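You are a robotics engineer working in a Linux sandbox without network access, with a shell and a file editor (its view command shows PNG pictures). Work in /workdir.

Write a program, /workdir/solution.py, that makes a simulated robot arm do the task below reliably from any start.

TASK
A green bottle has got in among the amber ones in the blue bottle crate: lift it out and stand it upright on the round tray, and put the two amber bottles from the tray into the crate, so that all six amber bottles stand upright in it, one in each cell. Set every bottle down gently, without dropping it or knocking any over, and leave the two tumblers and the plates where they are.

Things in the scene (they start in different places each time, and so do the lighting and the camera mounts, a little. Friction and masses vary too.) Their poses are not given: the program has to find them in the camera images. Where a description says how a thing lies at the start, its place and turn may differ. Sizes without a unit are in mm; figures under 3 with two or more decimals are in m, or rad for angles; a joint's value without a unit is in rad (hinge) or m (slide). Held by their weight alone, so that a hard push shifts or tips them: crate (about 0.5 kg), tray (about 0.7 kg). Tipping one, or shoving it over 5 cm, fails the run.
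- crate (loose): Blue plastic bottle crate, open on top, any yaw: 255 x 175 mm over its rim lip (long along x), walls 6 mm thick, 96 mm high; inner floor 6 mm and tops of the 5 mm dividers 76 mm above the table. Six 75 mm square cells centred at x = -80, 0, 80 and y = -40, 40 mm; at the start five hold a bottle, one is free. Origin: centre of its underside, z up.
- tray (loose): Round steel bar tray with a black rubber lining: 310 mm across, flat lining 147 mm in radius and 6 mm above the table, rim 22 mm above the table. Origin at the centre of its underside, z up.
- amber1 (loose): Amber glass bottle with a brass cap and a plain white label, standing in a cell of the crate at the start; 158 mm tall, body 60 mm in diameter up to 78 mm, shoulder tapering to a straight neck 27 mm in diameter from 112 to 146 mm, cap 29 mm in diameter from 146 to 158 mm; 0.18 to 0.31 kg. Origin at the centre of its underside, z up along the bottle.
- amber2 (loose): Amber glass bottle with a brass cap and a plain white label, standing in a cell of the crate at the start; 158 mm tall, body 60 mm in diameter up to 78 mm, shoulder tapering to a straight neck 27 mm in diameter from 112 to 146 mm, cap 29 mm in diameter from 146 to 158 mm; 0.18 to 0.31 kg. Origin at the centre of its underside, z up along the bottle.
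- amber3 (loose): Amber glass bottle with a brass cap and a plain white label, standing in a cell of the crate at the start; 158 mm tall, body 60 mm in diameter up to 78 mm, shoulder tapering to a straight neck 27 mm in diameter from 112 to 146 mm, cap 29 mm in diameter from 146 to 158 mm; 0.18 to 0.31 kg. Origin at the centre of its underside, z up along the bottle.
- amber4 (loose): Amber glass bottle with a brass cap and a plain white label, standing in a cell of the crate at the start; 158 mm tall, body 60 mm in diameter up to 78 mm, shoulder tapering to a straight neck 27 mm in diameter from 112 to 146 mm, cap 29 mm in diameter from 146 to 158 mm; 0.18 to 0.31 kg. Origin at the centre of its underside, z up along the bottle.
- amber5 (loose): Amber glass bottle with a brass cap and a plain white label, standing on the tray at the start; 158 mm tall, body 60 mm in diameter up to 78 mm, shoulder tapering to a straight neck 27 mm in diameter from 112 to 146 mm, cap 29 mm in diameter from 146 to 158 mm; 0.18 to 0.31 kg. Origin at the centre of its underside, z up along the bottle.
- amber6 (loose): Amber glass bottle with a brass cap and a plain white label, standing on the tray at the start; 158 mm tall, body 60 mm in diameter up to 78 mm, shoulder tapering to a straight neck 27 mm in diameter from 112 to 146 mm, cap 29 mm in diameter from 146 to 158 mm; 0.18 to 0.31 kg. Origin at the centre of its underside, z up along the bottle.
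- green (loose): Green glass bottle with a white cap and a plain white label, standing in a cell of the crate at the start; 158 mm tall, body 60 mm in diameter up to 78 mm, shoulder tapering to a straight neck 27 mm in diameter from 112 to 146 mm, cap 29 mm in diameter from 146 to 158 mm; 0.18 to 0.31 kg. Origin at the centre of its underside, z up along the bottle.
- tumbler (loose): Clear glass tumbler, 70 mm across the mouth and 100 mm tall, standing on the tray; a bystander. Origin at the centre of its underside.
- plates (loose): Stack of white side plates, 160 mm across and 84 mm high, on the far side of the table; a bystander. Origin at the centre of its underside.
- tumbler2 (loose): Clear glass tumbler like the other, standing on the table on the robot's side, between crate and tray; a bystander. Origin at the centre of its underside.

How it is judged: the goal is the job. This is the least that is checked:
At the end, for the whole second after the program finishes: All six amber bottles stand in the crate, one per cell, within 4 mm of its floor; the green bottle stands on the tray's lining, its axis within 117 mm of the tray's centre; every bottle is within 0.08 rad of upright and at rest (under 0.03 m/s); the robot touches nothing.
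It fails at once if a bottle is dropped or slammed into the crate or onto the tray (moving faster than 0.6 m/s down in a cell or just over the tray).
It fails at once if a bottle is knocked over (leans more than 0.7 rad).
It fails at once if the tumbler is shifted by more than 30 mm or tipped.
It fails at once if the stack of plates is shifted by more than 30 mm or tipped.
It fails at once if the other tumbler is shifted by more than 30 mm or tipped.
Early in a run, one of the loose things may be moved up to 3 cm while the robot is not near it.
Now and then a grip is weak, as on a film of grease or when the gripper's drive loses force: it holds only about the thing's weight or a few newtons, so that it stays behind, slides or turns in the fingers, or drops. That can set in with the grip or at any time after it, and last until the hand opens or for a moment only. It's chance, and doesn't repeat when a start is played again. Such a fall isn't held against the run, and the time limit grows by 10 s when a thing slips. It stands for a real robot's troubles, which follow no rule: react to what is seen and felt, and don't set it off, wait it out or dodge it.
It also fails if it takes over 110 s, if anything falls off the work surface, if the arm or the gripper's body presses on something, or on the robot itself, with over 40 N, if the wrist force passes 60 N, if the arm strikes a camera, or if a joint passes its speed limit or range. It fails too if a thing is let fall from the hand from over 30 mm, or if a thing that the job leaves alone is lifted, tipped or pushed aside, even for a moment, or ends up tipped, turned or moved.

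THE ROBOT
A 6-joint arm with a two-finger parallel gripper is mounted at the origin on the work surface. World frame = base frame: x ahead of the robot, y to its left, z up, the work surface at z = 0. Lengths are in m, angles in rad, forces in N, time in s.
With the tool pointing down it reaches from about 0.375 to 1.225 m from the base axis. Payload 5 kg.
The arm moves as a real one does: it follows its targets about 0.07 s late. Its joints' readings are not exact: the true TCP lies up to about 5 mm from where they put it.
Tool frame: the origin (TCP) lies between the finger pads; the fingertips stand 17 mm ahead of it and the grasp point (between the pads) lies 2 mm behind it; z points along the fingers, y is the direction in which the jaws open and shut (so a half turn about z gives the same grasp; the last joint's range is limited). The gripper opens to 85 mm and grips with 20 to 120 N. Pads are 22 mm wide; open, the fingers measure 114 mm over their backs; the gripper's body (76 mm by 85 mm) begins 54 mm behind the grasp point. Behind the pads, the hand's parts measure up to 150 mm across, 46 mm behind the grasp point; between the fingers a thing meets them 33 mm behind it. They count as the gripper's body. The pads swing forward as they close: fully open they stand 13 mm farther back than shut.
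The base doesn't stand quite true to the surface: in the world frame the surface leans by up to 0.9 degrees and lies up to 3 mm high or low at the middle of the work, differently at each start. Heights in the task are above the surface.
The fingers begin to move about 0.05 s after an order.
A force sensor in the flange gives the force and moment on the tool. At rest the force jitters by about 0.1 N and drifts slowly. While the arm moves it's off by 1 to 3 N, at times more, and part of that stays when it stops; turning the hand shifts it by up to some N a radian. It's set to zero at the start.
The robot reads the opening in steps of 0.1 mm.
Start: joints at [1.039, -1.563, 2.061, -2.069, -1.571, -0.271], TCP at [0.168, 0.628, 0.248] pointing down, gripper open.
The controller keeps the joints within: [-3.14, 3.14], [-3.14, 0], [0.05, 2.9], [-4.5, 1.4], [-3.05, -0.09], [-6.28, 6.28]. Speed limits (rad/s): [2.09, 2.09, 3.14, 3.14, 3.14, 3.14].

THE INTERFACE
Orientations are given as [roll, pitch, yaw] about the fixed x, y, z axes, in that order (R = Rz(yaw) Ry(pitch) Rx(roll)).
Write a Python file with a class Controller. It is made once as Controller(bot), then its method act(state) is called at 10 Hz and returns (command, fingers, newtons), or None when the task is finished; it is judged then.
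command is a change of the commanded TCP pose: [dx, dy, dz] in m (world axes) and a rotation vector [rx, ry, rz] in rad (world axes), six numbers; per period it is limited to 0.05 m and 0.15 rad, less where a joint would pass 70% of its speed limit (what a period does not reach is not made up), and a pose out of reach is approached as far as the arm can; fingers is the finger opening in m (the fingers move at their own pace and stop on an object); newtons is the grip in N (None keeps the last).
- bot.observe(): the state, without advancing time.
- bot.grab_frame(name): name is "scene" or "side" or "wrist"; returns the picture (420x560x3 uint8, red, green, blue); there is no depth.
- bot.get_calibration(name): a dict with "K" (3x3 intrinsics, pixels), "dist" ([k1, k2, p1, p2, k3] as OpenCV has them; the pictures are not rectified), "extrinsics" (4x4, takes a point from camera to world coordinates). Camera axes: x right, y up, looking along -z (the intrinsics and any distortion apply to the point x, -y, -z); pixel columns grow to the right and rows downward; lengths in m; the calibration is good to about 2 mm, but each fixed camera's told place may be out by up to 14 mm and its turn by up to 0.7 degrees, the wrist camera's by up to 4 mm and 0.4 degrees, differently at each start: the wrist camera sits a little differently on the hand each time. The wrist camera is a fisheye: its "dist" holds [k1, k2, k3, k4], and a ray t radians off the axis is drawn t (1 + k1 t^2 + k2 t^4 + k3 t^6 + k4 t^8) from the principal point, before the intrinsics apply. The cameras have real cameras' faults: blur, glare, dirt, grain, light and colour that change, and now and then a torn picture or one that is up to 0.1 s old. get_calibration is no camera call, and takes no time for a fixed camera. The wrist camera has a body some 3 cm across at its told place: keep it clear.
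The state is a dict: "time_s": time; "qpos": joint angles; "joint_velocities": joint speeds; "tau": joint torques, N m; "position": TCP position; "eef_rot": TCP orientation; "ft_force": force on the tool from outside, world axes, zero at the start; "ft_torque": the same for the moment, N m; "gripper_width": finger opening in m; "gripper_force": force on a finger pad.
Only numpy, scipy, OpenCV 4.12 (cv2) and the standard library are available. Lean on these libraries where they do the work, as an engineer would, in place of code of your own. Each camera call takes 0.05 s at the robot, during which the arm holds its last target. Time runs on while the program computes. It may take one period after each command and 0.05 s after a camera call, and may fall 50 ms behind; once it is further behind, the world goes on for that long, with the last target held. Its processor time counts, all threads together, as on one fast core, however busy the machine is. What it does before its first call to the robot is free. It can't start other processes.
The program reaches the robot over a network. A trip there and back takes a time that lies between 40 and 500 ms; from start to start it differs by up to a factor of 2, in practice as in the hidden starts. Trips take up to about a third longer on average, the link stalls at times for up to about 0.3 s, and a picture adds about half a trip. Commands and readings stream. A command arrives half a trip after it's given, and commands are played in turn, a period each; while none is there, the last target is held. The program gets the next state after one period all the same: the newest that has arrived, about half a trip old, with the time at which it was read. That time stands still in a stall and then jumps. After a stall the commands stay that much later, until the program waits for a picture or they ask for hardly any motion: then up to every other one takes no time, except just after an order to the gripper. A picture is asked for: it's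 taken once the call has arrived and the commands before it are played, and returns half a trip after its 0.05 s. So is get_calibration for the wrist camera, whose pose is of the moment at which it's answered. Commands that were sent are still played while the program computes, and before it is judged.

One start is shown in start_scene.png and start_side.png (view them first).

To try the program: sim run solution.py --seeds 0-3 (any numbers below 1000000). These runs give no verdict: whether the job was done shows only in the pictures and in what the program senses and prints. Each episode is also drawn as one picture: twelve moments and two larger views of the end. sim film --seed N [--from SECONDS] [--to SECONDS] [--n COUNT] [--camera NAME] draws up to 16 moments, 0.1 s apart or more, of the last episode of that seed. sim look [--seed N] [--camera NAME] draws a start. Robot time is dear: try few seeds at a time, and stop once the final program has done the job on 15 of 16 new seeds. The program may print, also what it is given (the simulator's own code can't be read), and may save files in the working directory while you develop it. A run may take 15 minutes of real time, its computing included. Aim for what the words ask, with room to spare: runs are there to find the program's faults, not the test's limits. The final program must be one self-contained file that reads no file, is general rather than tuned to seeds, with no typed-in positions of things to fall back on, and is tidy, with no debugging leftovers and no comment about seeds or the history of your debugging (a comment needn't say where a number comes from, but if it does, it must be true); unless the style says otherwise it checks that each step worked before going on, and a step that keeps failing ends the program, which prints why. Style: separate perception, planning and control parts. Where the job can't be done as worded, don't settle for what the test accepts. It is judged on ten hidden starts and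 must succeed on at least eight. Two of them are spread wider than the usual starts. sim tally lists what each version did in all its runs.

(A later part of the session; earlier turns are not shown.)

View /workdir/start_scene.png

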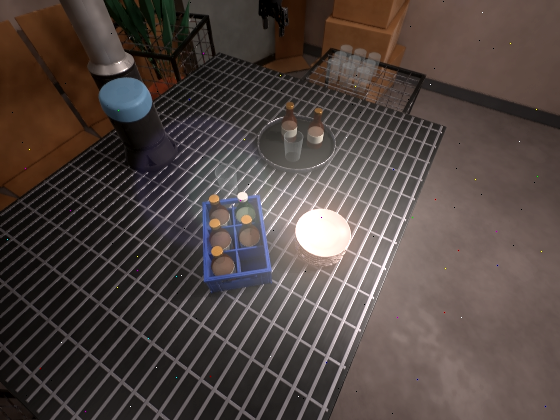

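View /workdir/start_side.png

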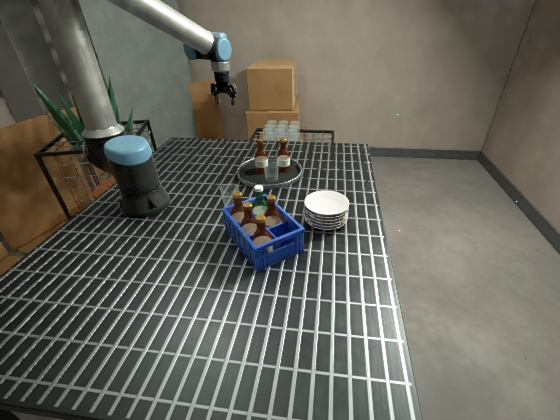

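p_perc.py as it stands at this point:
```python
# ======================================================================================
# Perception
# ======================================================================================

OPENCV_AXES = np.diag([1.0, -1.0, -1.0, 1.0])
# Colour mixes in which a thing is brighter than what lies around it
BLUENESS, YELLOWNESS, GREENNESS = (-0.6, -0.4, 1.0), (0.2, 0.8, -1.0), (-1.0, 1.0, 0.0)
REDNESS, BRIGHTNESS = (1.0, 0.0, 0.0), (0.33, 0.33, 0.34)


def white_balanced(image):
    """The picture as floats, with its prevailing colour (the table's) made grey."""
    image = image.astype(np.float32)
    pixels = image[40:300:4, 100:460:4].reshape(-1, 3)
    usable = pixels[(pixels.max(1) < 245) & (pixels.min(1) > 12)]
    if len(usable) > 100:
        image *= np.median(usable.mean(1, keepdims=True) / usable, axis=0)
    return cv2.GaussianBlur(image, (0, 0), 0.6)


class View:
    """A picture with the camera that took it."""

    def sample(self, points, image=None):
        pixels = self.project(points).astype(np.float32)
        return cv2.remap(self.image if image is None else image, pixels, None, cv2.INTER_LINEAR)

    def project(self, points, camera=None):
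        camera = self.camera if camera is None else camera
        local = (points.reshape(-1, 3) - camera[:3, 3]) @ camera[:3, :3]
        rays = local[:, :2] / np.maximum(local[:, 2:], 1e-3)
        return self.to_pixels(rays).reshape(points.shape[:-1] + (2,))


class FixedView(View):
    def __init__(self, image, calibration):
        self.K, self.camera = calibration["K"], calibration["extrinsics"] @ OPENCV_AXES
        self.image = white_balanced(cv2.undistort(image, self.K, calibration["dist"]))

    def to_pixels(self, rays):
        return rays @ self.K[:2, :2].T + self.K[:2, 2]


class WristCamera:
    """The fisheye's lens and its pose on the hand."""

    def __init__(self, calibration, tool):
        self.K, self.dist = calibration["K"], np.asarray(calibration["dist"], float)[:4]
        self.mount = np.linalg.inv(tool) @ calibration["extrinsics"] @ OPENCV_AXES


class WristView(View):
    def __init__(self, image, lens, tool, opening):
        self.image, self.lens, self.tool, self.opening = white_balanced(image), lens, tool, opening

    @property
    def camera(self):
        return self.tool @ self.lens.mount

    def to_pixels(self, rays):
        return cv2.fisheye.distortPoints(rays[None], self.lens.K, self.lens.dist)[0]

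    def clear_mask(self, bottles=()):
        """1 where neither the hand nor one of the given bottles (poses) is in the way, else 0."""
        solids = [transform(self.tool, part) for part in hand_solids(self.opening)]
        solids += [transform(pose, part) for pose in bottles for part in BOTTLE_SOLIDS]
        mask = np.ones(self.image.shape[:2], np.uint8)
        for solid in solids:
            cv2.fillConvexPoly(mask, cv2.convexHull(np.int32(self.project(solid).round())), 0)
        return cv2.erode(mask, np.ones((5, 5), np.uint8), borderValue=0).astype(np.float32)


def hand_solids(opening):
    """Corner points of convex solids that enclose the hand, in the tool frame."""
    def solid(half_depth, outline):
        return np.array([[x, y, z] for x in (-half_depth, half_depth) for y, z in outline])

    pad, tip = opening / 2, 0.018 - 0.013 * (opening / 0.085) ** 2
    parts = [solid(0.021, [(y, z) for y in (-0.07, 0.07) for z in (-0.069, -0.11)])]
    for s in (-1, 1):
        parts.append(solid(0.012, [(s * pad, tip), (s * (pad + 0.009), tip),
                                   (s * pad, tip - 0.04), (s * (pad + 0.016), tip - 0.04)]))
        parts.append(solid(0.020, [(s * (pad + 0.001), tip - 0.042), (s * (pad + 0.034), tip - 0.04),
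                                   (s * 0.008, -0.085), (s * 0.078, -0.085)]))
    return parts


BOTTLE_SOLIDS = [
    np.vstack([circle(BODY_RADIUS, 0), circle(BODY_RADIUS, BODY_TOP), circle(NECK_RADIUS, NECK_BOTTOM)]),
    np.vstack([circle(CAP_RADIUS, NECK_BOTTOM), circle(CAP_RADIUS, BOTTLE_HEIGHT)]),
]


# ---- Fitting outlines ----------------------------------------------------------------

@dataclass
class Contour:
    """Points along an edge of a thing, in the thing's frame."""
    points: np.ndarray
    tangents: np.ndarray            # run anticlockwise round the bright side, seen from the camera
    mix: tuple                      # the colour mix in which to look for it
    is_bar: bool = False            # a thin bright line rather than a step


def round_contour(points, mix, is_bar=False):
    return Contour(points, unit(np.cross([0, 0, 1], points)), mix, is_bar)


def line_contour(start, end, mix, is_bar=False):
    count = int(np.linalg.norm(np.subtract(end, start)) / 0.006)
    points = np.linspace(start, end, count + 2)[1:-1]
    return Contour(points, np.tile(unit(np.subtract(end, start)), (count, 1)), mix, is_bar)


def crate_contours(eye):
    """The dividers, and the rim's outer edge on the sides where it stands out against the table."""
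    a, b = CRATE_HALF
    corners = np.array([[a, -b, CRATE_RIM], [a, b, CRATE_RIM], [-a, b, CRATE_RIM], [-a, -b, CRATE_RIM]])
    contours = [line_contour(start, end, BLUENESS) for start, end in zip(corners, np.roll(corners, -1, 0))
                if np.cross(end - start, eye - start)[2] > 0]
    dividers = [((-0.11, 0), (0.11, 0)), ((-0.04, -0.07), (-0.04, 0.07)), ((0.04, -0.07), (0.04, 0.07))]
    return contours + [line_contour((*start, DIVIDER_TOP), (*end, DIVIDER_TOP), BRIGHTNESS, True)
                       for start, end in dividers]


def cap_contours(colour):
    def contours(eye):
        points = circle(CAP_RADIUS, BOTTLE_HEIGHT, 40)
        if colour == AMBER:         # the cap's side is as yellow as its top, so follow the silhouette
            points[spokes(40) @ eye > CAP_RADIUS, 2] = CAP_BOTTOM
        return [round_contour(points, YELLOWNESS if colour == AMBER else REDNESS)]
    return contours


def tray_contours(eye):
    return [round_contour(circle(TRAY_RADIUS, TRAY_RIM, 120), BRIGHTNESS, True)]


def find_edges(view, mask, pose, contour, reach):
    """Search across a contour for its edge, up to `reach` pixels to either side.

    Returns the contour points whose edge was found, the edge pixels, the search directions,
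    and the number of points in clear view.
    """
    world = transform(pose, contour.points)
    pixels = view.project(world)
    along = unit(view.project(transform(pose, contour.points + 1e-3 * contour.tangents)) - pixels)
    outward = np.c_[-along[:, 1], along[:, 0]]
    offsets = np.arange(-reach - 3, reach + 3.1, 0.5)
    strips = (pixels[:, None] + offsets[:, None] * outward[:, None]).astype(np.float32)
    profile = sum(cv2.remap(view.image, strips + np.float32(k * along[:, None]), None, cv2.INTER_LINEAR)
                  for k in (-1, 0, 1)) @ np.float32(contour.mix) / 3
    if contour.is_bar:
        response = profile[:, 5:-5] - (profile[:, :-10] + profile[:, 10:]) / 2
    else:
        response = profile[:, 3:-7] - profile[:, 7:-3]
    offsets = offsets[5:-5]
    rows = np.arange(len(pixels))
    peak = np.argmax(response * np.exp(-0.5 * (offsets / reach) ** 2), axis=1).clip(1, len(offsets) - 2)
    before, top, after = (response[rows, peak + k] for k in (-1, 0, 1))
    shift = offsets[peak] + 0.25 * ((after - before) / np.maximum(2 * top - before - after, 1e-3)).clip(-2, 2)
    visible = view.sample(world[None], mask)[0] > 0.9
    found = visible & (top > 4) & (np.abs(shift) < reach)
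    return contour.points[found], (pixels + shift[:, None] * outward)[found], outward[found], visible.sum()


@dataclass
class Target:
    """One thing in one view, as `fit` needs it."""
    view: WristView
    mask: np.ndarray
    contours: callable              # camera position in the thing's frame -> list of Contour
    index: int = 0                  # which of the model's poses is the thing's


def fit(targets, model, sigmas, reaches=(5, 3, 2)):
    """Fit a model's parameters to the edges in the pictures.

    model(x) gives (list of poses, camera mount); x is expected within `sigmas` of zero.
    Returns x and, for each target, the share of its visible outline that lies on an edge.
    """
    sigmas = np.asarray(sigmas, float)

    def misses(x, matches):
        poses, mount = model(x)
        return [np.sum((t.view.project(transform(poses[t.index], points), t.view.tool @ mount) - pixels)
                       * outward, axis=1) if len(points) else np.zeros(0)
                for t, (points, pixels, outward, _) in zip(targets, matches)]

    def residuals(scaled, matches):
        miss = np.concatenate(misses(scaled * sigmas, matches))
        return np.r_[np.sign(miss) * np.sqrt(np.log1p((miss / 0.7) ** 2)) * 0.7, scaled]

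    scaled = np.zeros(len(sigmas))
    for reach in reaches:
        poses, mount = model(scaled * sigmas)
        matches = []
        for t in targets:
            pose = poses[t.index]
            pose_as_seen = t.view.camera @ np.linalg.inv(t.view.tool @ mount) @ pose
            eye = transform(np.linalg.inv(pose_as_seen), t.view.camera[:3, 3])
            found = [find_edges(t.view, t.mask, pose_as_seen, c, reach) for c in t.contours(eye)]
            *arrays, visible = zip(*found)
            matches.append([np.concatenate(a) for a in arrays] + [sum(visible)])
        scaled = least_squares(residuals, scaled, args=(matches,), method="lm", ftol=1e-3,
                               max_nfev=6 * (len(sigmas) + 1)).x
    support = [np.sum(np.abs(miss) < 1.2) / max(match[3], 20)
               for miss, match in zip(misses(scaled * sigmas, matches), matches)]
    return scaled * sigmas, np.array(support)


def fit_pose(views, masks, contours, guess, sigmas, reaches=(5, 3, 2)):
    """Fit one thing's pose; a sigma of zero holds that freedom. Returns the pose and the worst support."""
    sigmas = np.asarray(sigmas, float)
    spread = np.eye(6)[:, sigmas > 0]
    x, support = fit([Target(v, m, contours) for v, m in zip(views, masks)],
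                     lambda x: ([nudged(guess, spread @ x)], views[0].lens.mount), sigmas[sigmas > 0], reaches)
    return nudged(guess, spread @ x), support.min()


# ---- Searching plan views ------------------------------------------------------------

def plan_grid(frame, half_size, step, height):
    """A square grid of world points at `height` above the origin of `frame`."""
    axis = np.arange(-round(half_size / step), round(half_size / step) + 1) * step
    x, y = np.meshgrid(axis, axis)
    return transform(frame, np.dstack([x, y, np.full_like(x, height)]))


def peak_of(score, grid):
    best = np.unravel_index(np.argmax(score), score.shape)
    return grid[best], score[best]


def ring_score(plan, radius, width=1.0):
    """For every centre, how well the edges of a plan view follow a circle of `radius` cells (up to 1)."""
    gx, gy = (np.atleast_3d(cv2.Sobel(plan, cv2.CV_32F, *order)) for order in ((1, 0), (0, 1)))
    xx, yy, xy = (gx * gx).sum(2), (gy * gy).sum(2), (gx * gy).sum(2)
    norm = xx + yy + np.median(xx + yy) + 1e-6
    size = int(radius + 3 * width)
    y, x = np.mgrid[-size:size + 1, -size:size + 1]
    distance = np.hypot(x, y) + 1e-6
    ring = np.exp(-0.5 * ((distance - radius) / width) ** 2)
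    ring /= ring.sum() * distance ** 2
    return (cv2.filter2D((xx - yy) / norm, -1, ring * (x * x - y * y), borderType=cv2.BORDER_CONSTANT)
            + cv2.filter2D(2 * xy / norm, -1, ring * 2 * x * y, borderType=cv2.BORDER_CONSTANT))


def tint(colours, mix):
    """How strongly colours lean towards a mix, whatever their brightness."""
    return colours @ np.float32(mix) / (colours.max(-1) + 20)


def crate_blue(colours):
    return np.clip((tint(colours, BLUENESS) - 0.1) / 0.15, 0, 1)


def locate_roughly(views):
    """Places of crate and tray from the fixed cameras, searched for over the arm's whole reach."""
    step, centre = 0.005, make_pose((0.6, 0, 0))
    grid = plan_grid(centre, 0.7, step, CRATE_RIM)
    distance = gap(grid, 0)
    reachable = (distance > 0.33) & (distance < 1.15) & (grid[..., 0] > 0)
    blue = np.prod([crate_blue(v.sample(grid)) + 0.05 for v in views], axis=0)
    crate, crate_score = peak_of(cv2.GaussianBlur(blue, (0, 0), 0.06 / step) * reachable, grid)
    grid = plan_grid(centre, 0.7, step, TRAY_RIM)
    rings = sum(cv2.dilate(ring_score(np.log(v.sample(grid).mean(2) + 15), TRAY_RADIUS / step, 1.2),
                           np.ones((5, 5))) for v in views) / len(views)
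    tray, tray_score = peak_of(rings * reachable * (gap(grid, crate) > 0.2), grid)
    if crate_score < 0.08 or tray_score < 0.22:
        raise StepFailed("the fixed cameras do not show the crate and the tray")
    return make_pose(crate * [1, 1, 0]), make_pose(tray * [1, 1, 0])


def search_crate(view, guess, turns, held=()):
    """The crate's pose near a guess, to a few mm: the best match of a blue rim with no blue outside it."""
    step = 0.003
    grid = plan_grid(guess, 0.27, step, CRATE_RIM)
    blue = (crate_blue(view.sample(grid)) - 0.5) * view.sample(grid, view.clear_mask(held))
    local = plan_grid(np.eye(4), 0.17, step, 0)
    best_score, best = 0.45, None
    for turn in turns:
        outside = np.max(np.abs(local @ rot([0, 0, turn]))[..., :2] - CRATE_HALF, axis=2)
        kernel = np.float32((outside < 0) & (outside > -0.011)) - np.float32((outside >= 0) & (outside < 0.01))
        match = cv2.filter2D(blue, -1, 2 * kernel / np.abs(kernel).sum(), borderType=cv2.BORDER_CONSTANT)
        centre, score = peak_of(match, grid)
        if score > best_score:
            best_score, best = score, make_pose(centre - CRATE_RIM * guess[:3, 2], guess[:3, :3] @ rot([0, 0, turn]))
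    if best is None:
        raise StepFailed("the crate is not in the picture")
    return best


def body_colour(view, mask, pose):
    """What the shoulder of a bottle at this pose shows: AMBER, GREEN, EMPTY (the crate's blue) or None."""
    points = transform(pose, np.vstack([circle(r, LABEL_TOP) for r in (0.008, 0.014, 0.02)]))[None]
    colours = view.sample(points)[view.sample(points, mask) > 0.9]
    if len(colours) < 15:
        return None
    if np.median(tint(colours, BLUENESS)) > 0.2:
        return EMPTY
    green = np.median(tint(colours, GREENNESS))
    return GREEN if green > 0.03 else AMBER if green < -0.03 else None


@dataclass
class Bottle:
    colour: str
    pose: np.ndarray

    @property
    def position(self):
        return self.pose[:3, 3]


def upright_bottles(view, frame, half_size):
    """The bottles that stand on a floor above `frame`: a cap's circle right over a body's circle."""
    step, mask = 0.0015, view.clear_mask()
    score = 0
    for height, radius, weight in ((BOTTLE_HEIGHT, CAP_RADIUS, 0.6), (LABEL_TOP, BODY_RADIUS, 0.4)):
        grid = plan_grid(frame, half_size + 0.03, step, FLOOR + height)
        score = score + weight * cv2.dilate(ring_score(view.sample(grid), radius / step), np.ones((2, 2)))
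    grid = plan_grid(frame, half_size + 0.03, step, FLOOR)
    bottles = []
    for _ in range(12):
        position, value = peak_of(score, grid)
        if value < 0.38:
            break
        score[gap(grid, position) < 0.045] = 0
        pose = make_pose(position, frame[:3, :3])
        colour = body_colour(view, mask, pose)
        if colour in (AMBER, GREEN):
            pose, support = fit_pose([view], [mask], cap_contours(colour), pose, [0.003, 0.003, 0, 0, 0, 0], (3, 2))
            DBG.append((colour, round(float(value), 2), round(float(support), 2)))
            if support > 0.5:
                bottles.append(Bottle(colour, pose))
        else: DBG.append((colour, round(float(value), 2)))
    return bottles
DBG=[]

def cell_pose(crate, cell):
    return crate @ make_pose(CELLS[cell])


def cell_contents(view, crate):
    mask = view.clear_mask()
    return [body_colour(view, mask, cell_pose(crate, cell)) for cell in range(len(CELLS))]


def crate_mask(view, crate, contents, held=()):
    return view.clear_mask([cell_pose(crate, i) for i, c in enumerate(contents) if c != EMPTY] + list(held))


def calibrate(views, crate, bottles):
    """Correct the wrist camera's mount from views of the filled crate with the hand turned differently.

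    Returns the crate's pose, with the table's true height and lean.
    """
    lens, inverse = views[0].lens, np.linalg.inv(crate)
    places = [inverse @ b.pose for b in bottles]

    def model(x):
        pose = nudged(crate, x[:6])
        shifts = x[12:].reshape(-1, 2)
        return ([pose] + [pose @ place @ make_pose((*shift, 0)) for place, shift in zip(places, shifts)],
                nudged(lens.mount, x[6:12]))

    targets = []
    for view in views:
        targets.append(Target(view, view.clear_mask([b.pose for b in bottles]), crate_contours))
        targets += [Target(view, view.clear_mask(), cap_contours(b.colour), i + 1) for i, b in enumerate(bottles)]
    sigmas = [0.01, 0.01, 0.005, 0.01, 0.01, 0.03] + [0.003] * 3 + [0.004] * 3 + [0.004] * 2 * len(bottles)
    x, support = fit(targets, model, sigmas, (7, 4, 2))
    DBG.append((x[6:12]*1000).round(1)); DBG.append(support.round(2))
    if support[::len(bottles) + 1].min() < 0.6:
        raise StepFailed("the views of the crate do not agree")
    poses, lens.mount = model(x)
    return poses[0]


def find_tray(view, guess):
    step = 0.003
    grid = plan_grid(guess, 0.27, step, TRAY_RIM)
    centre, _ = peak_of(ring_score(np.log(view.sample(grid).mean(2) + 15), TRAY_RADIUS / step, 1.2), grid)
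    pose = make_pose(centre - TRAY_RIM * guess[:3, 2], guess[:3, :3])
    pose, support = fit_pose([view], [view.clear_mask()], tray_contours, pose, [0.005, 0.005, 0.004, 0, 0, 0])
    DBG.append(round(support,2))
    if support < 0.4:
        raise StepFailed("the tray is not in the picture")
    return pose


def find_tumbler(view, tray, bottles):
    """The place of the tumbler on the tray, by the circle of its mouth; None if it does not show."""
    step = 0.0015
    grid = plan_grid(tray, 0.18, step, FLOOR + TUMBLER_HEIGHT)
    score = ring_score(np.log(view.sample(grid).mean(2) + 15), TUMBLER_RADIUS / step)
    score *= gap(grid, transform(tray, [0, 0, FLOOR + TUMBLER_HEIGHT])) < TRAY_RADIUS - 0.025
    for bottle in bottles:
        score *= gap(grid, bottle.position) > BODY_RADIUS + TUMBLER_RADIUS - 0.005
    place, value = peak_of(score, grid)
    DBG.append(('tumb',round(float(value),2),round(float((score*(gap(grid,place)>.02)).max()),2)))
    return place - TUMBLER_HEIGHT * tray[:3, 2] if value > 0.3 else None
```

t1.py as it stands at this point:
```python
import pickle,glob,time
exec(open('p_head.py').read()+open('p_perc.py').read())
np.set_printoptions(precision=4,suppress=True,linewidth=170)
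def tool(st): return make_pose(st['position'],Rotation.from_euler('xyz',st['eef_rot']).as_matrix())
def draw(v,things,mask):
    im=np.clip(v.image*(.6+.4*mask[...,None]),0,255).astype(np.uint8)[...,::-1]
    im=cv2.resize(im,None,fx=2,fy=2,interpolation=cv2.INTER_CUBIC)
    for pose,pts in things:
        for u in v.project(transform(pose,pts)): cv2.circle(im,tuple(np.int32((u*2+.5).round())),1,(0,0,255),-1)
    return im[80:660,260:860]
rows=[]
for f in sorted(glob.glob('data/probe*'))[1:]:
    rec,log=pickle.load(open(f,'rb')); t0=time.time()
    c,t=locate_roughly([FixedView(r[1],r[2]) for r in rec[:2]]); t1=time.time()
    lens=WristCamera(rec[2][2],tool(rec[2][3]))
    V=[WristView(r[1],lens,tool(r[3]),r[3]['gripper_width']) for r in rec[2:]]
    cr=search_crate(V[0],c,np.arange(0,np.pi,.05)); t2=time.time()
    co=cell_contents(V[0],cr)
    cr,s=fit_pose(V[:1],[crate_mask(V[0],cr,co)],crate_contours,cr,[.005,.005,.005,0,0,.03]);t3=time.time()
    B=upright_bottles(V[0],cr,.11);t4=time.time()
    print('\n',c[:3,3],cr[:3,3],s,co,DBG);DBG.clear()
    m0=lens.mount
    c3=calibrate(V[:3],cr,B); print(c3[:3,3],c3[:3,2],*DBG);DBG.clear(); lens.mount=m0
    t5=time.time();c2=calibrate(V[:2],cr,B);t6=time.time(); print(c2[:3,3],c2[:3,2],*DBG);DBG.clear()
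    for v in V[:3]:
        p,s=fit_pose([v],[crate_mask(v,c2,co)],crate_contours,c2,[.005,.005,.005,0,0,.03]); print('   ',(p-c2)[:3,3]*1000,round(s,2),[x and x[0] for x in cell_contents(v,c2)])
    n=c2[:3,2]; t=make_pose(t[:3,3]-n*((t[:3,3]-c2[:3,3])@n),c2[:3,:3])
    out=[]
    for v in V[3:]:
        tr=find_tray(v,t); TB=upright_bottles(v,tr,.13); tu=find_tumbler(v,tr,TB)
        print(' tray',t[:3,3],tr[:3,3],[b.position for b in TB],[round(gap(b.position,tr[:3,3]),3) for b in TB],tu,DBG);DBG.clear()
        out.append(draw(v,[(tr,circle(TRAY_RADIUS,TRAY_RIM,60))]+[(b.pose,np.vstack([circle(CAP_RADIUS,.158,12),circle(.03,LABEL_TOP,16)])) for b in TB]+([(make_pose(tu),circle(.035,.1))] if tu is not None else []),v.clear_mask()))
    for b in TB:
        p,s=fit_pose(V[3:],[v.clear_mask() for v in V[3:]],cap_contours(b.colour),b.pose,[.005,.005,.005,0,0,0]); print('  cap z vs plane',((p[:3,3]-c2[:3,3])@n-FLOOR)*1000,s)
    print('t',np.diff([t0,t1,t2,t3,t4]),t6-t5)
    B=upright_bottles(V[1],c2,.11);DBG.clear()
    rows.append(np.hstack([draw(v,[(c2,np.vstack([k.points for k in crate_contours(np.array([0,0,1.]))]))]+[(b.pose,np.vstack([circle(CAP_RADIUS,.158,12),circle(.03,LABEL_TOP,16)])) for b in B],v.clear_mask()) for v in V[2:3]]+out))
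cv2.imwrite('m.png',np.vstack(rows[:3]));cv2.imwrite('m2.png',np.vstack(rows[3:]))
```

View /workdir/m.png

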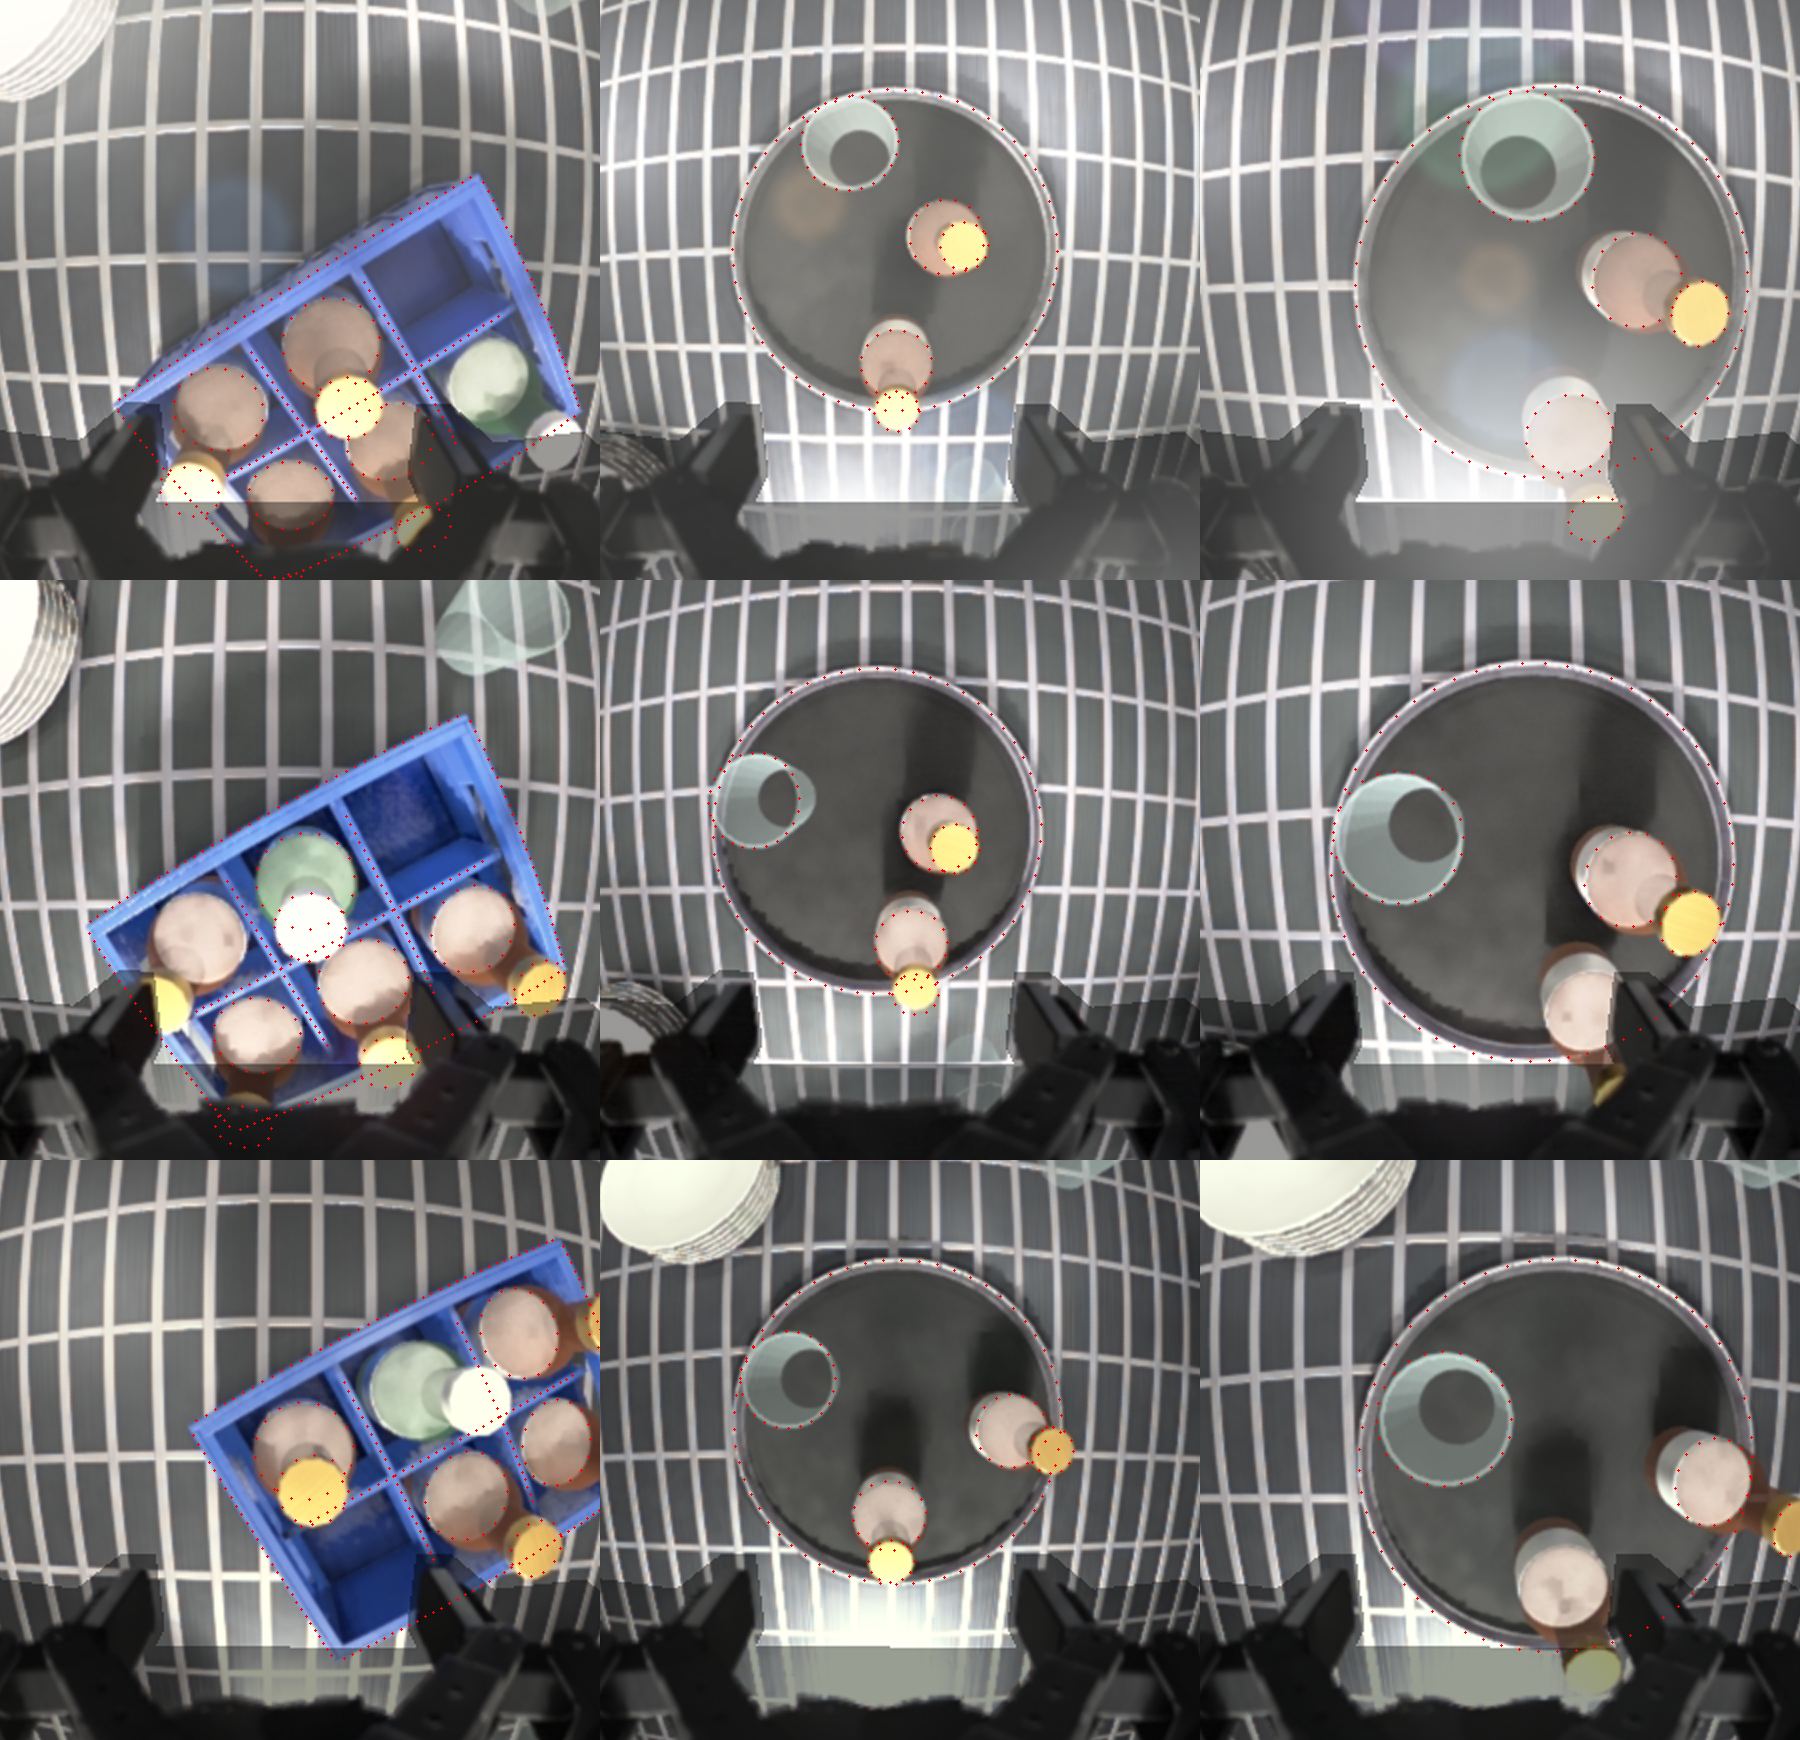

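```bash
cd /workdir; python3 - <<'E'
s=open('p_perc.py').read()
a=s.index("def cap_contours"); b=s.index("def tray_contours")
s=s[:a]+'''def cap_contours(colour):
    return lambda eye: [round_contour(circle(CAP_RADIUS, BOTTLE_HEIGHT, 40), CAP_MIX[colour])]


'''+s[b:]
s=s.replace("BLUENESS, YELLOWNESS, GREENNESS = (-0.6, -0.4, 1.0), (0.2, 0.8, -1.0), (-1.0, 1.0, 0.0)\nREDNESS, BRIGHTNESS = (1.0, 0.0, 0.0), (0.33, 0.33, 0.34)",
"BLUENESS, GREENNESS, BRIGHTNESS = (-0.6, -0.4, 1.0), (-1.0, 1.0, 0.0), (0.33, 0.33, 0.34)\nCAP_MIX = {AMBER: (0.3, 1.0, -0.8), GREEN: (0.7, 0.0, 0.3)}")
s=s.replace("(-0.069, -0.11)","(-0.075, -0.11)")
s=s.replace('''        miss = np.concatenate(misses(scaled * sigmas, matches))
        return np.r_[np.sign(miss) * np.sqrt(np.log1p((miss / 0.7) ** 2)) * 0.7, scaled]''','''        return np.concatenate(misses(scaled * sigmas, matches) + [0.5 * scaled])''')
s=s.replace('''method="lm", ftol=1e-3,
                               max_nfev=6 * (len(sigmas) + 1)).x''','''loss="soft_l1", f_scale=0.2 * reach,
                               ftol=1e-3, max_nfev=12).x''')
s=s.replace("grid = plan_grid(centre, 0.7, step, CRATE_RIM)","grid = plan_grid(centre, 0.7, step, CRATE_RIM / 2)")
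s=s.replace('''    green = np.median(tint(colours, GREENNESS))
''','''    green = np.median(tint(colours, GREENNESS))
    COL.append((np.percentile(tint(colours, GREENNESS),[25,50,75]).round(2),np.median(tint(colours, BLUENESS)).round(2)))
''').replace("DBG=[]","DBG=[];COL=[]").replace("    if np.median(tint(colours, BLUENESS)) > 0.2:\n","    if np.median(tint(colours, BLUENESS)) > 0.2:\n        COL.append((np.zeros(3),np.median(tint(colours, BLUENESS))))\n")
open('p_perc.py','w').write(s)
t=open('t1.py').read()
t=t.replace("print('t',np.diff","COL.clear();[cell_contents(v,c2) for v in V[:2]];print(np.array([np.r_[a,b] for a,b in COL]).T);print('t',np.diff")
open('t1.py','w').write(t)
E
OMP_NUM_THREADS=1 python3 t1.py | sed 's/np.float64//g; s/array//g'
```

```text

 [0.53  0.225 0.   ] [0.5362 0.2814 0.0018] 1.0 ['empty', None, 'amber', 'amber', 'amber', 'amber'] [('amber', 0.83, 1.0), ('amber', 0.72, 1.0), (None, 0.71), ('amber', 0.69, 1.0), ('amber', 0.59, 1.0)]
[0.534  0.2841 0.0018] [0.0014 0.0022 1.    ] [ -0.1  -3.   -0.5   0.    2.1 -19.7] [1.   1.   1.   1.   1.   1.   1.   1.   0.98 0.75 1.   1.   0.89 0.   0.  ]
[0.5357 0.2842 0.0016] [0.0017 0.002  1.    ] [ 0.6 -3.2 -0.6 -0.7 -2.6 -0.6] [1.   1.   1.   1.   1.   1.   1.   1.   0.98 0.8 ]
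    [ 0.0004 -0.0185 -0.0919] 1.0 ['e', None, 'a', 'a', 'a', 'a']
    [ 0.199  -0.251   0.4561] 1.0 [None, None, 'a', 'a', 'a', 'a']
    [-0.0743  0.7248  0.9218] 1.0 ['e', None, 'a', 'a', 'a', 'a']
 tray [ 0.465  -0.3     0.0029] [ 0.4628 -0.2926 -0.0032] [([ 0.4215, -0.3118,  0.0029]), ([ 0.4608, -0.2066,  0.0026])] [(0.045), (0.086)] [ 0.4945 -0.381   0.0029] [(0.97), ('amber', 0.83, 1.0), ('amber', 0.65, 1.0), (None, 0.46), (None, 0.39), ('tumb', 0.77, 0.35)]
 tray [ 0.465  -0.3     0.0029] [ 0.4634 -0.2919 -0.0029] [([ 0.4222, -0.3112,  0.0033]), ([ 0.4613, -0.2062,  0.003 ])] [(0.045), (0.086)] [ 0.4959 -0.3815  0.0033] [(0.95), ('amber', 0.83, 1.0), ('amber', 0.68, 0.7), ('green', 0.59, 0.0), ('tumb', 0.8, 0.35)]
  cap z vs plane -6.9887897736042675 1.0
  cap z vs plane -5.122325164573425 0.65
[[ 0.      0.01   -0.11   -0.1    -0.12   -0.08   -0.01    0.01   -0.09   -0.06   -0.08   -0.04  ]
 [ 0.      0.02   -0.09   -0.1    -0.11   -0.08    0.02    0.01   -0.08   -0.06   -0.08   -0.04  ]
 [ 0.      0.02   -0.08   -0.09   -0.1    -0.07    0.02    0.01   -0.06   -0.05   -0.07   -0.04  ]
 [ 0.2985 -0.07   -0.3    -0.13   -0.14   -0.11    0.17   -0.05   -0.1    -0.07   -0.1    -0.07  ]]
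t [0.0838 0.2813 0.0254 0.0578] 0.13082003593444824

 [0.465 0.15  0.   ] [ 0.5237  0.2066 -0.0003] 1.0 ['empty', 'amber', None, 'amber', 'amber', 'amber'] [(None, 0.83), ('amber', 0.69, 1.0), ('amber', 0.69, 1.0), ('amber', 0.68, 1.0), ('amber', 0.67, 1.0)]
[ 0.5239  0.2052 -0.0001] [0.0084 0.0167 0.9998] [  0.    0.4   0.2   0.5   5.9 -12.1] [1.   1.   1.   1.   1.   1.   1.   1.   1.   1.   0.99 0.86 1.   0.9  0.  ]
[ 0.5248  0.205  -0.0002] [0.0079 0.0178 0.9998] [0.7 0.3 0.1 0.2 2.1 0.5] [1. 1. 1. 1. 1. 1. 1. 1. 1. 1.]
    [0.0209 0.0229 0.1467] 1.0 ['e', 'a', None, 'a', 'a', 'a']
    [ 0.0069 -0.0941  0.5634] 1.0 ['e', 'a', 'g', 'a', 'a', 'a']
    [-0.6499  0.9174  0.4187] 1.0 ['e', 'a', 'g', 'a', 'a', 'a']
 tray [ 0.5051 -0.2599  0.0082] [ 0.5186 -0.2487  0.0028] [([ 0.4653, -0.258 ,  0.0094]), ([ 0.4867, -0.168 ,  0.0076])] [(0.054), (0.087)] [ 0.6029 -0.2858  0.0088] [(0.97), ('amber', 0.79, 1.0), ('amber', 0.61, 1.0), (None, 0.39), ('tumb', 0.66, 0.36)]
 tray [ 0.5051 -0.2599  0.0082] [ 0.519  -0.2483  0.0032] [([ 0.4661, -0.2582,  0.0098])] [(0.054)] [ 0.602  -0.2862  0.0092] [(0.97), ('amber', 0.76, 1.0), (None, 0.48), ('tumb', 0.77, 0.4)]
  cap z vs plane -7.552715788635474 1.0
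[[ 0.     -0.14   -0.01   -0.11   -0.13   -0.12    0.     -0.11    0.02   -0.11   -0.1    -0.11  ]
 [ 0.     -0.11   -0.01   -0.1    -0.11   -0.11    0.     -0.1     0.09   -0.09   -0.1    -0.09  ]
 [ 0.     -0.1     0.08   -0.1    -0.11   -0.1     0.     -0.09    0.09   -0.08   -0.09   -0.08  ]
 [ 0.5345 -0.14   -0.04   -0.18   -0.13   -0.13    0.5123 -0.12   -0.04   -0.12   -0.11   -0.12  ]]
t [0.0786 0.2754 0.0123 0.0358] 0.08493971824645996

 [ 0.58 -0.37  0.  ] [ 0.5299 -0.3167 -0.0016] 1.0 ['amber', 'amber', 'green', 'amber', 'amber', 'empty'] [('amber', 0.75, 1.0), ('amber', 0.73, 1.0), ('green', 0.72, 0.88), ('amber', 0.68, 0.95), ('amber', 0.67, 1.0)]
[ 0.5326 -0.3169 -0.0016] [-0.017   0.0015  0.9999] [-0.3 -0.2 -0.   0.4  6.  -5.9] [1.   1.   1.   0.82 0.95 1.   0.99 1.   1.   1.   1.   0.98 0.99 1.   1.   0.9  0.9  0.98]
[ 0.5329 -0.3166 -0.0018] [-0.0206  0.0024  0.9998] [-0.   0.2 -0.   1.6  4.4  0.7] [1.   1.   1.   0.82 0.95 1.   0.99 1.   1.   1.   1.   1.  ]
    [0.0251 0.0081 0.2856] 1.0 ['a', 'a', 'g', 'a', 'a', 'e']
    [-0.0304 -0.0907  0.3854] 0.99 ['a', 'a', 'g', 'a', 'a', 'e']
    [-0.0041  0.1615  0.8246] 0.99 ['a', 'a', 'g', 'a', 'a', 'e']
 tray [ 0.57    0.25   -0.0024] [0.5616 0.2763 0.0025] [([0.4718, 0.2718, 0.0066]), ([0.5719, 0.3435, 0.0085])] [(0.09), (0.068)] [0.6423 0.2307 0.0103] [(0.95), ('amber', 0.68, 1.0), ('amber', 0.67, 1.0), (None, 0.46), ('tumb', 0.81, 0.35)]
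 tray [ 0.57    0.25   -0.0024] [0.562  0.2766 0.0026] [([0.4721, 0.2724, 0.0068]), ([0.5728, 0.3438, 0.0087])] [(0.09), (0.068)] [0.6427 0.231  0.0104] [(0.92), ('amber', 0.76, 1.0), ('amber', 0.71, 0.6), (None, 0.57), ('tumb', 0.85, 0.32)]
  cap z vs plane 4.686867183996475 1.0
  cap z vs plane 4.022285946379121 0.6
[[-0.14   -0.18    0.01   -0.15   -0.17    0.     -0.13   -0.13    0.02   -0.13   -0.12    0.    ]
 [-0.13   -0.13    0.06   -0.13   -0.16    0.     -0.12   -0.11    0.04   -0.11   -0.1     0.    ]
 [-0.12   -0.11    0.07   -0.11   -0.13    0.     -0.11   -0.1     0.05   -0.1    -0.1     0.    ]
 [-0.15   -0.15   -0.07   -0.17   -0.39    0.3295 -0.15   -0.14   -0.07   -0.14   -0.13    0.4753]]
t [0.0539 0.1894 0.0144 0.0402] 0.10806488990783691

 [ 0.515 -0.175  0.   ] [ 0.6    -0.1603  0.    ] 0.9948453608247423 ['amber', 'amber', 'amber', 'amber', 'green', 'empty'] [('amber', 0.74, 1.0), ('green', 0.74, 1.0), ('amber', 0.69, 1.0), ('amber', 0.69, 1.0), ('amber', 0.67, 1.0)]
[ 0.602  -0.1582  0.0003] [0.0266 0.0033 0.9996] [ 2.9 -2.5 -0.4 -1.   4.7 -6.5] [1.   1.   1.   1.   1.   1.   0.88 1.   0.95 1.   0.78 1.   0.94 0.98 0.4  1.   1.   0.9 ]
[ 0.602  -0.1592  0.0001] [0.0317 0.0143 0.9994] [ 3.1 -1.7 -0.4  1.3  3.   0.5] [1.   1.   1.   1.   1.   1.   0.89 1.   0.95 1.   0.88 1.  ]
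    [-0.034  -0.0527  0.5912] 1.0 ['a', 'a', 'a', 'a', 'g', 'e']
    [ 0.024  -0.068   0.5284] 1.0 ['a', 'a', 'a', 'a', 'g', 'e']
    [-0.08   -0.1284  0.9539] 0.99 ['a', 'a', 'a', 'a', 'g', 'e']
 tray [ 0.5199  0.21   -0.0026] [0.5227 0.2321 0.0027] [([0.4639, 0.1897, 0.0112]), ([0.5781, 0.1996, 0.0074])] [(0.072), (0.064)] [0.5581 0.3137 0.0064] [(1.0), ('amber', 0.82, 1.0), ('amber', 0.77, 1.0), ('tumb', 0.53, 0.35)]
 tray [ 0.5199  0.21   -0.0026] [0.523  0.2327 0.0025] [([0.5782, 0.2001, 0.0072]), ([0.4645, 0.19  , 0.011 ])] [(0.064), (0.072)] [0.5579 0.3129 0.0063] [(1.0), ('amber', 0.74, 0.95), ('amber', 0.69, 0.9), ('tumb', 0.5, 0.34)]
  cap z vs plane 3.5472549035844985 0.95
  cap z vs plane 1.2267338389486282 0.9
[[-0.18   -0.15   -0.18   -0.23    0.01    0.     -0.16   -0.15   -0.13   -0.2     0.04    0.    ]
 [-0.16   -0.15   -0.14   -0.2     0.04    0.     -0.15   -0.15   -0.13   -0.15    0.04    0.    ]
 [-0.15   -0.14   -0.14   -0.17    0.06    0.     -0.14   -0.14   -0.13   -0.14    0.05    0.    ]
 [-0.17   -0.16   -0.16   -0.31   -0.09    0.4685 -0.16   -0.16   -0.15   -0.16   -0.08    0.4038]]
t [0.0531 0.1891 0.0122 0.0364] 0.08742618560791016

 [0.59  0.185 0.   ] [0.5106 0.2356 0.0068] 1.0 ['empty', 'amber', 'amber', 'amber', 'green', 'amber'] [('amber', 0.63, 1.0), ('amber', 0.62, 1.0), ('green', 0.61, 0.93), ('amber', 0.58, 0.95), ('amber', 0.54, 1.0)]
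[0.5104 0.2361 0.0065] [-0.001  -0.0064  1.    ] [-1.1 -0.6 -0.2  0.6  5.3 -9.5] [1.   1.   1.   0.9  0.92 1.   1.   0.9  1.   0.55 1.   1.   0.99 1.   0.   0.   1.   1.  ]
[0.5112 0.2366 0.0061] [-0.0026 -0.005   1.    ] [-0.7 -0.8 -0.5 -0.4  2.8  0.6] [1.   1.   1.   0.9  0.95 1.   1.   0.88 1.   0.55 1.   1.  ]
    [-0.0312  0.0922  0.6952] 1.0 ['e', 'a', 'a', 'a', 'g', 'a']
    [ 0.0171 -0.0139  0.5984] 1.0 ['e', 'a', 'a', 'a', 'g', 'a']
    [-1.0413  0.8686  0.9413] 1.0 ['e', 'a', 'a', 'a', None, 'a']
 tray [ 0.585  -0.185   0.0042] [ 0.5888 -0.1868  0.0064] [([ 0.521 , -0.2153,  0.0121]), ([ 0.535 , -0.1258,  0.0126])] [(0.074), (0.081)] [ 0.6579 -0.1458  0.0128] [(0.98), ('amber', 0.74, 1.0), ('amber', 0.57, 0.9), (None, 0.39), ('tumb', 0.56, 0.28)]
 tray [ 0.585  -0.185   0.0042] [ 0.589  -0.1865  0.0072] [([ 0.5213, -0.2148,  0.0128])] [(0.073)] [ 0.6591 -0.1466  0.0135] [(0.95), ('amber', 0.62, 1.0), ('tumb', 0.58, 0.33)]
  cap z vs plane 2.1782402599079473 0.975
[[ 0.     -0.12   -0.14   -0.1     0.06   -0.09    0.     -0.15   -0.1    -0.11    0.06   -0.1   ]
 [ 0.     -0.11   -0.1    -0.08    0.06   -0.08    0.     -0.12   -0.1    -0.1     0.07   -0.09  ]
 [ 0.     -0.08   -0.09   -0.06    0.07   -0.08    0.     -0.1    -0.09   -0.09    0.07   -0.09  ]
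 [ 0.3916 -0.16   -0.18   -0.15   -0.1    -0.16    0.3186 -0.3    -0.17   -0.18   -0.11   -0.18  ]]
t [0.0587 0.2262 0.018  0.0501] 0.12481045722961426

 [ 0.585 -0.335  0.   ] [ 0.5482 -0.2552 -0.0049] 1.0 ['empty', None, 'amber', 'amber', 'amber', 'amber'] [(None, 0.79), ('amber', 0.69, 1.0), ('amber', 0.68, 1.0), ('amber', 0.68, 1.0), ('amber', 0.62, 1.0)]
[ 0.5463 -0.2579 -0.0051] [ 0.0004 -0.0009  1.    ] [ -0.8   2.2   0.4  -0.9   4.3 -15.4] [1.   1.   1.   1.   1.   0.98 1.   1.   1.   0.   0.98 0.   1.   0.   0.  ]
[ 0.5479 -0.2576 -0.0052] [ 0.0013 -0.0017  1.    ] [-0.1  2.3  0.3 -0.9 -0.5 -0.1] [1.   1.   1.   0.98 1.   0.98 1.   1.   1.   0.  ]
    [ 0.0107 -0.0608  0.4833] 1.0 ['e', None, 'a', 'a', 'a', 'a']
    [-0.0486  0.3226 -0.1364] 0.99 ['e', 'g', 'a', 'a', 'a', 'a']
    [-0.1865  1.0434  0.2376] 0.99 ['e', 'g', 'a', 'a', None, None]
 tray [ 0.57    0.165  -0.0045] [0.5802 0.1786 0.002 ] [([0.5382, 0.1685, 0.0081]), ([0.6586, 0.1664, 0.0079])] [(0.043), (0.079)] [0.5969 0.0963 0.0079] [(0.98), ('amber', 0.77, 1.0), ('amber', 0.7, 1.0), (None, 0.44), ('tumb', 0.84, 0.33)]
 tray [ 0.57    0.165  -0.0045] [0.5805 0.1792 0.0022] [([0.5386, 0.1683, 0.0083]), ([0.6589, 0.1671, 0.0081])] [(0.043), (0.079)] [0.5975 0.0954 0.0081] [(0.99), ('amber', 0.79, 1.0), ('amber', 0.73, 0.97), (None, 0.59), ('tumb', 0.84, 0.35)]
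  cap z vs plane 4.424275658209565 1.0
  cap z vs plane 2.4047271189666026 0.975
[[ 0.      0.01   -0.16   -0.16   -0.1    -0.11    0.      0.01   -0.1    -0.11   -0.11   -0.1   ]
 [ 0.      0.02   -0.11   -0.13   -0.1    -0.09    0.      0.03   -0.09   -0.1    -0.09   -0.09  ]
 [ 0.      0.06   -0.1    -0.11   -0.09   -0.09    0.      0.05   -0.09   -0.1    -0.09   -0.09  ]
 [ 0.3895 -0.06   -0.15   -0.16   -0.13   -0.13    0.3879 -0.06   -0.13   -0.13   -0.13   -0.13  ]]
t [0.0526 0.1923 0.0125 0.0338] 0.06912994384765625

 [ 0.61 -0.3   0.  ] [ 0.5908 -0.2305  0.001 ] 1.0 ['empty', 'amber', 'amber', 'green', 'amber', 'amber'] [('green', 0.75, 1.0), ('amber', 0.71, 1.0), ('amber', 0.68, 1.0), ('amber', 0.67, 1.0), ('amber', 0.66, 1.0)]
[ 0.5929 -0.2292  0.0009] [-0.0073 -0.0036  1.    ] [ 1.9 -0.  -0.1  3.   1.1 -4.9] [1.   1.   1.   1.   1.   1.   0.99 1.   1.   1.   0.55 1.   0.97 0.65 1.   0.95 0.   0.  ]
[ 0.5934 -0.2292  0.0006] [-0.0079 -0.0041  1.    ] [ 2.2 -0.1 -0.2  2.9 -0.5 -0.3] [1.   1.   1.   1.   1.   1.   0.98 1.   1.   1.   0.55 1.  ]
    [0.0201 0.0768 0.577 ] 1.0 ['e', 'a', 'a', 'g', 'a', 'a']
    [ 0.0151 -0.0839  0.5109] 0.98 ['e', 'a', 'a', 'g', 'a', 'a']
    [-0.0071  0.2033  1.7537] 0.99 ['e', 'a', 'a', 'g', 'a', 'a']
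 tray [0.545  0.31   0.0024] [0.5561 0.307  0.008 ] [([0.5872, 0.3823, 0.0146]), ([0.6152, 0.242 , 0.0142])] [(0.081), (0.088)] [0.4887 0.2645 0.0133] [(1.0), ('amber', 0.68, 1.0), ('amber', 0.65, 1.0), (None, 0.47), ('tumb', 0.84, 0.34)]
 tray [0.545  0.31   0.0024] [0.5563 0.3073 0.0081] [([0.615 , 0.2423, 0.0143])] [(0.088)] [0.4886 0.2632 0.0134] [(0.95), ('amber', 0.66, 0.75), ('amber', 0.53, 0.47), ('tumb', 0.61, 0.47)]
  cap z vs plane 0.07214133740037279 0.925
[[ 0.     -0.15   -0.15   -0.09   -0.12   -0.13    0.     -0.16   -0.11    0.05   -0.12   -0.13  ]
 [ 0.     -0.13   -0.13    0.05   -0.11   -0.12    0.     -0.13   -0.11    0.05   -0.11   -0.11  ]
 [ 0.     -0.12   -0.11    0.06   -0.11   -0.11    0.     -0.11   -0.11    0.05   -0.1    -0.11  ]
 [ 0.4311 -0.17   -0.16   -0.08   -0.13   -0.14    0.3965 -0.16   -0.13   -0.07   -0.12   -0.14  ]]
t [0.0519 0.1926 0.0132 0.0396] 0.10151481628417969
```

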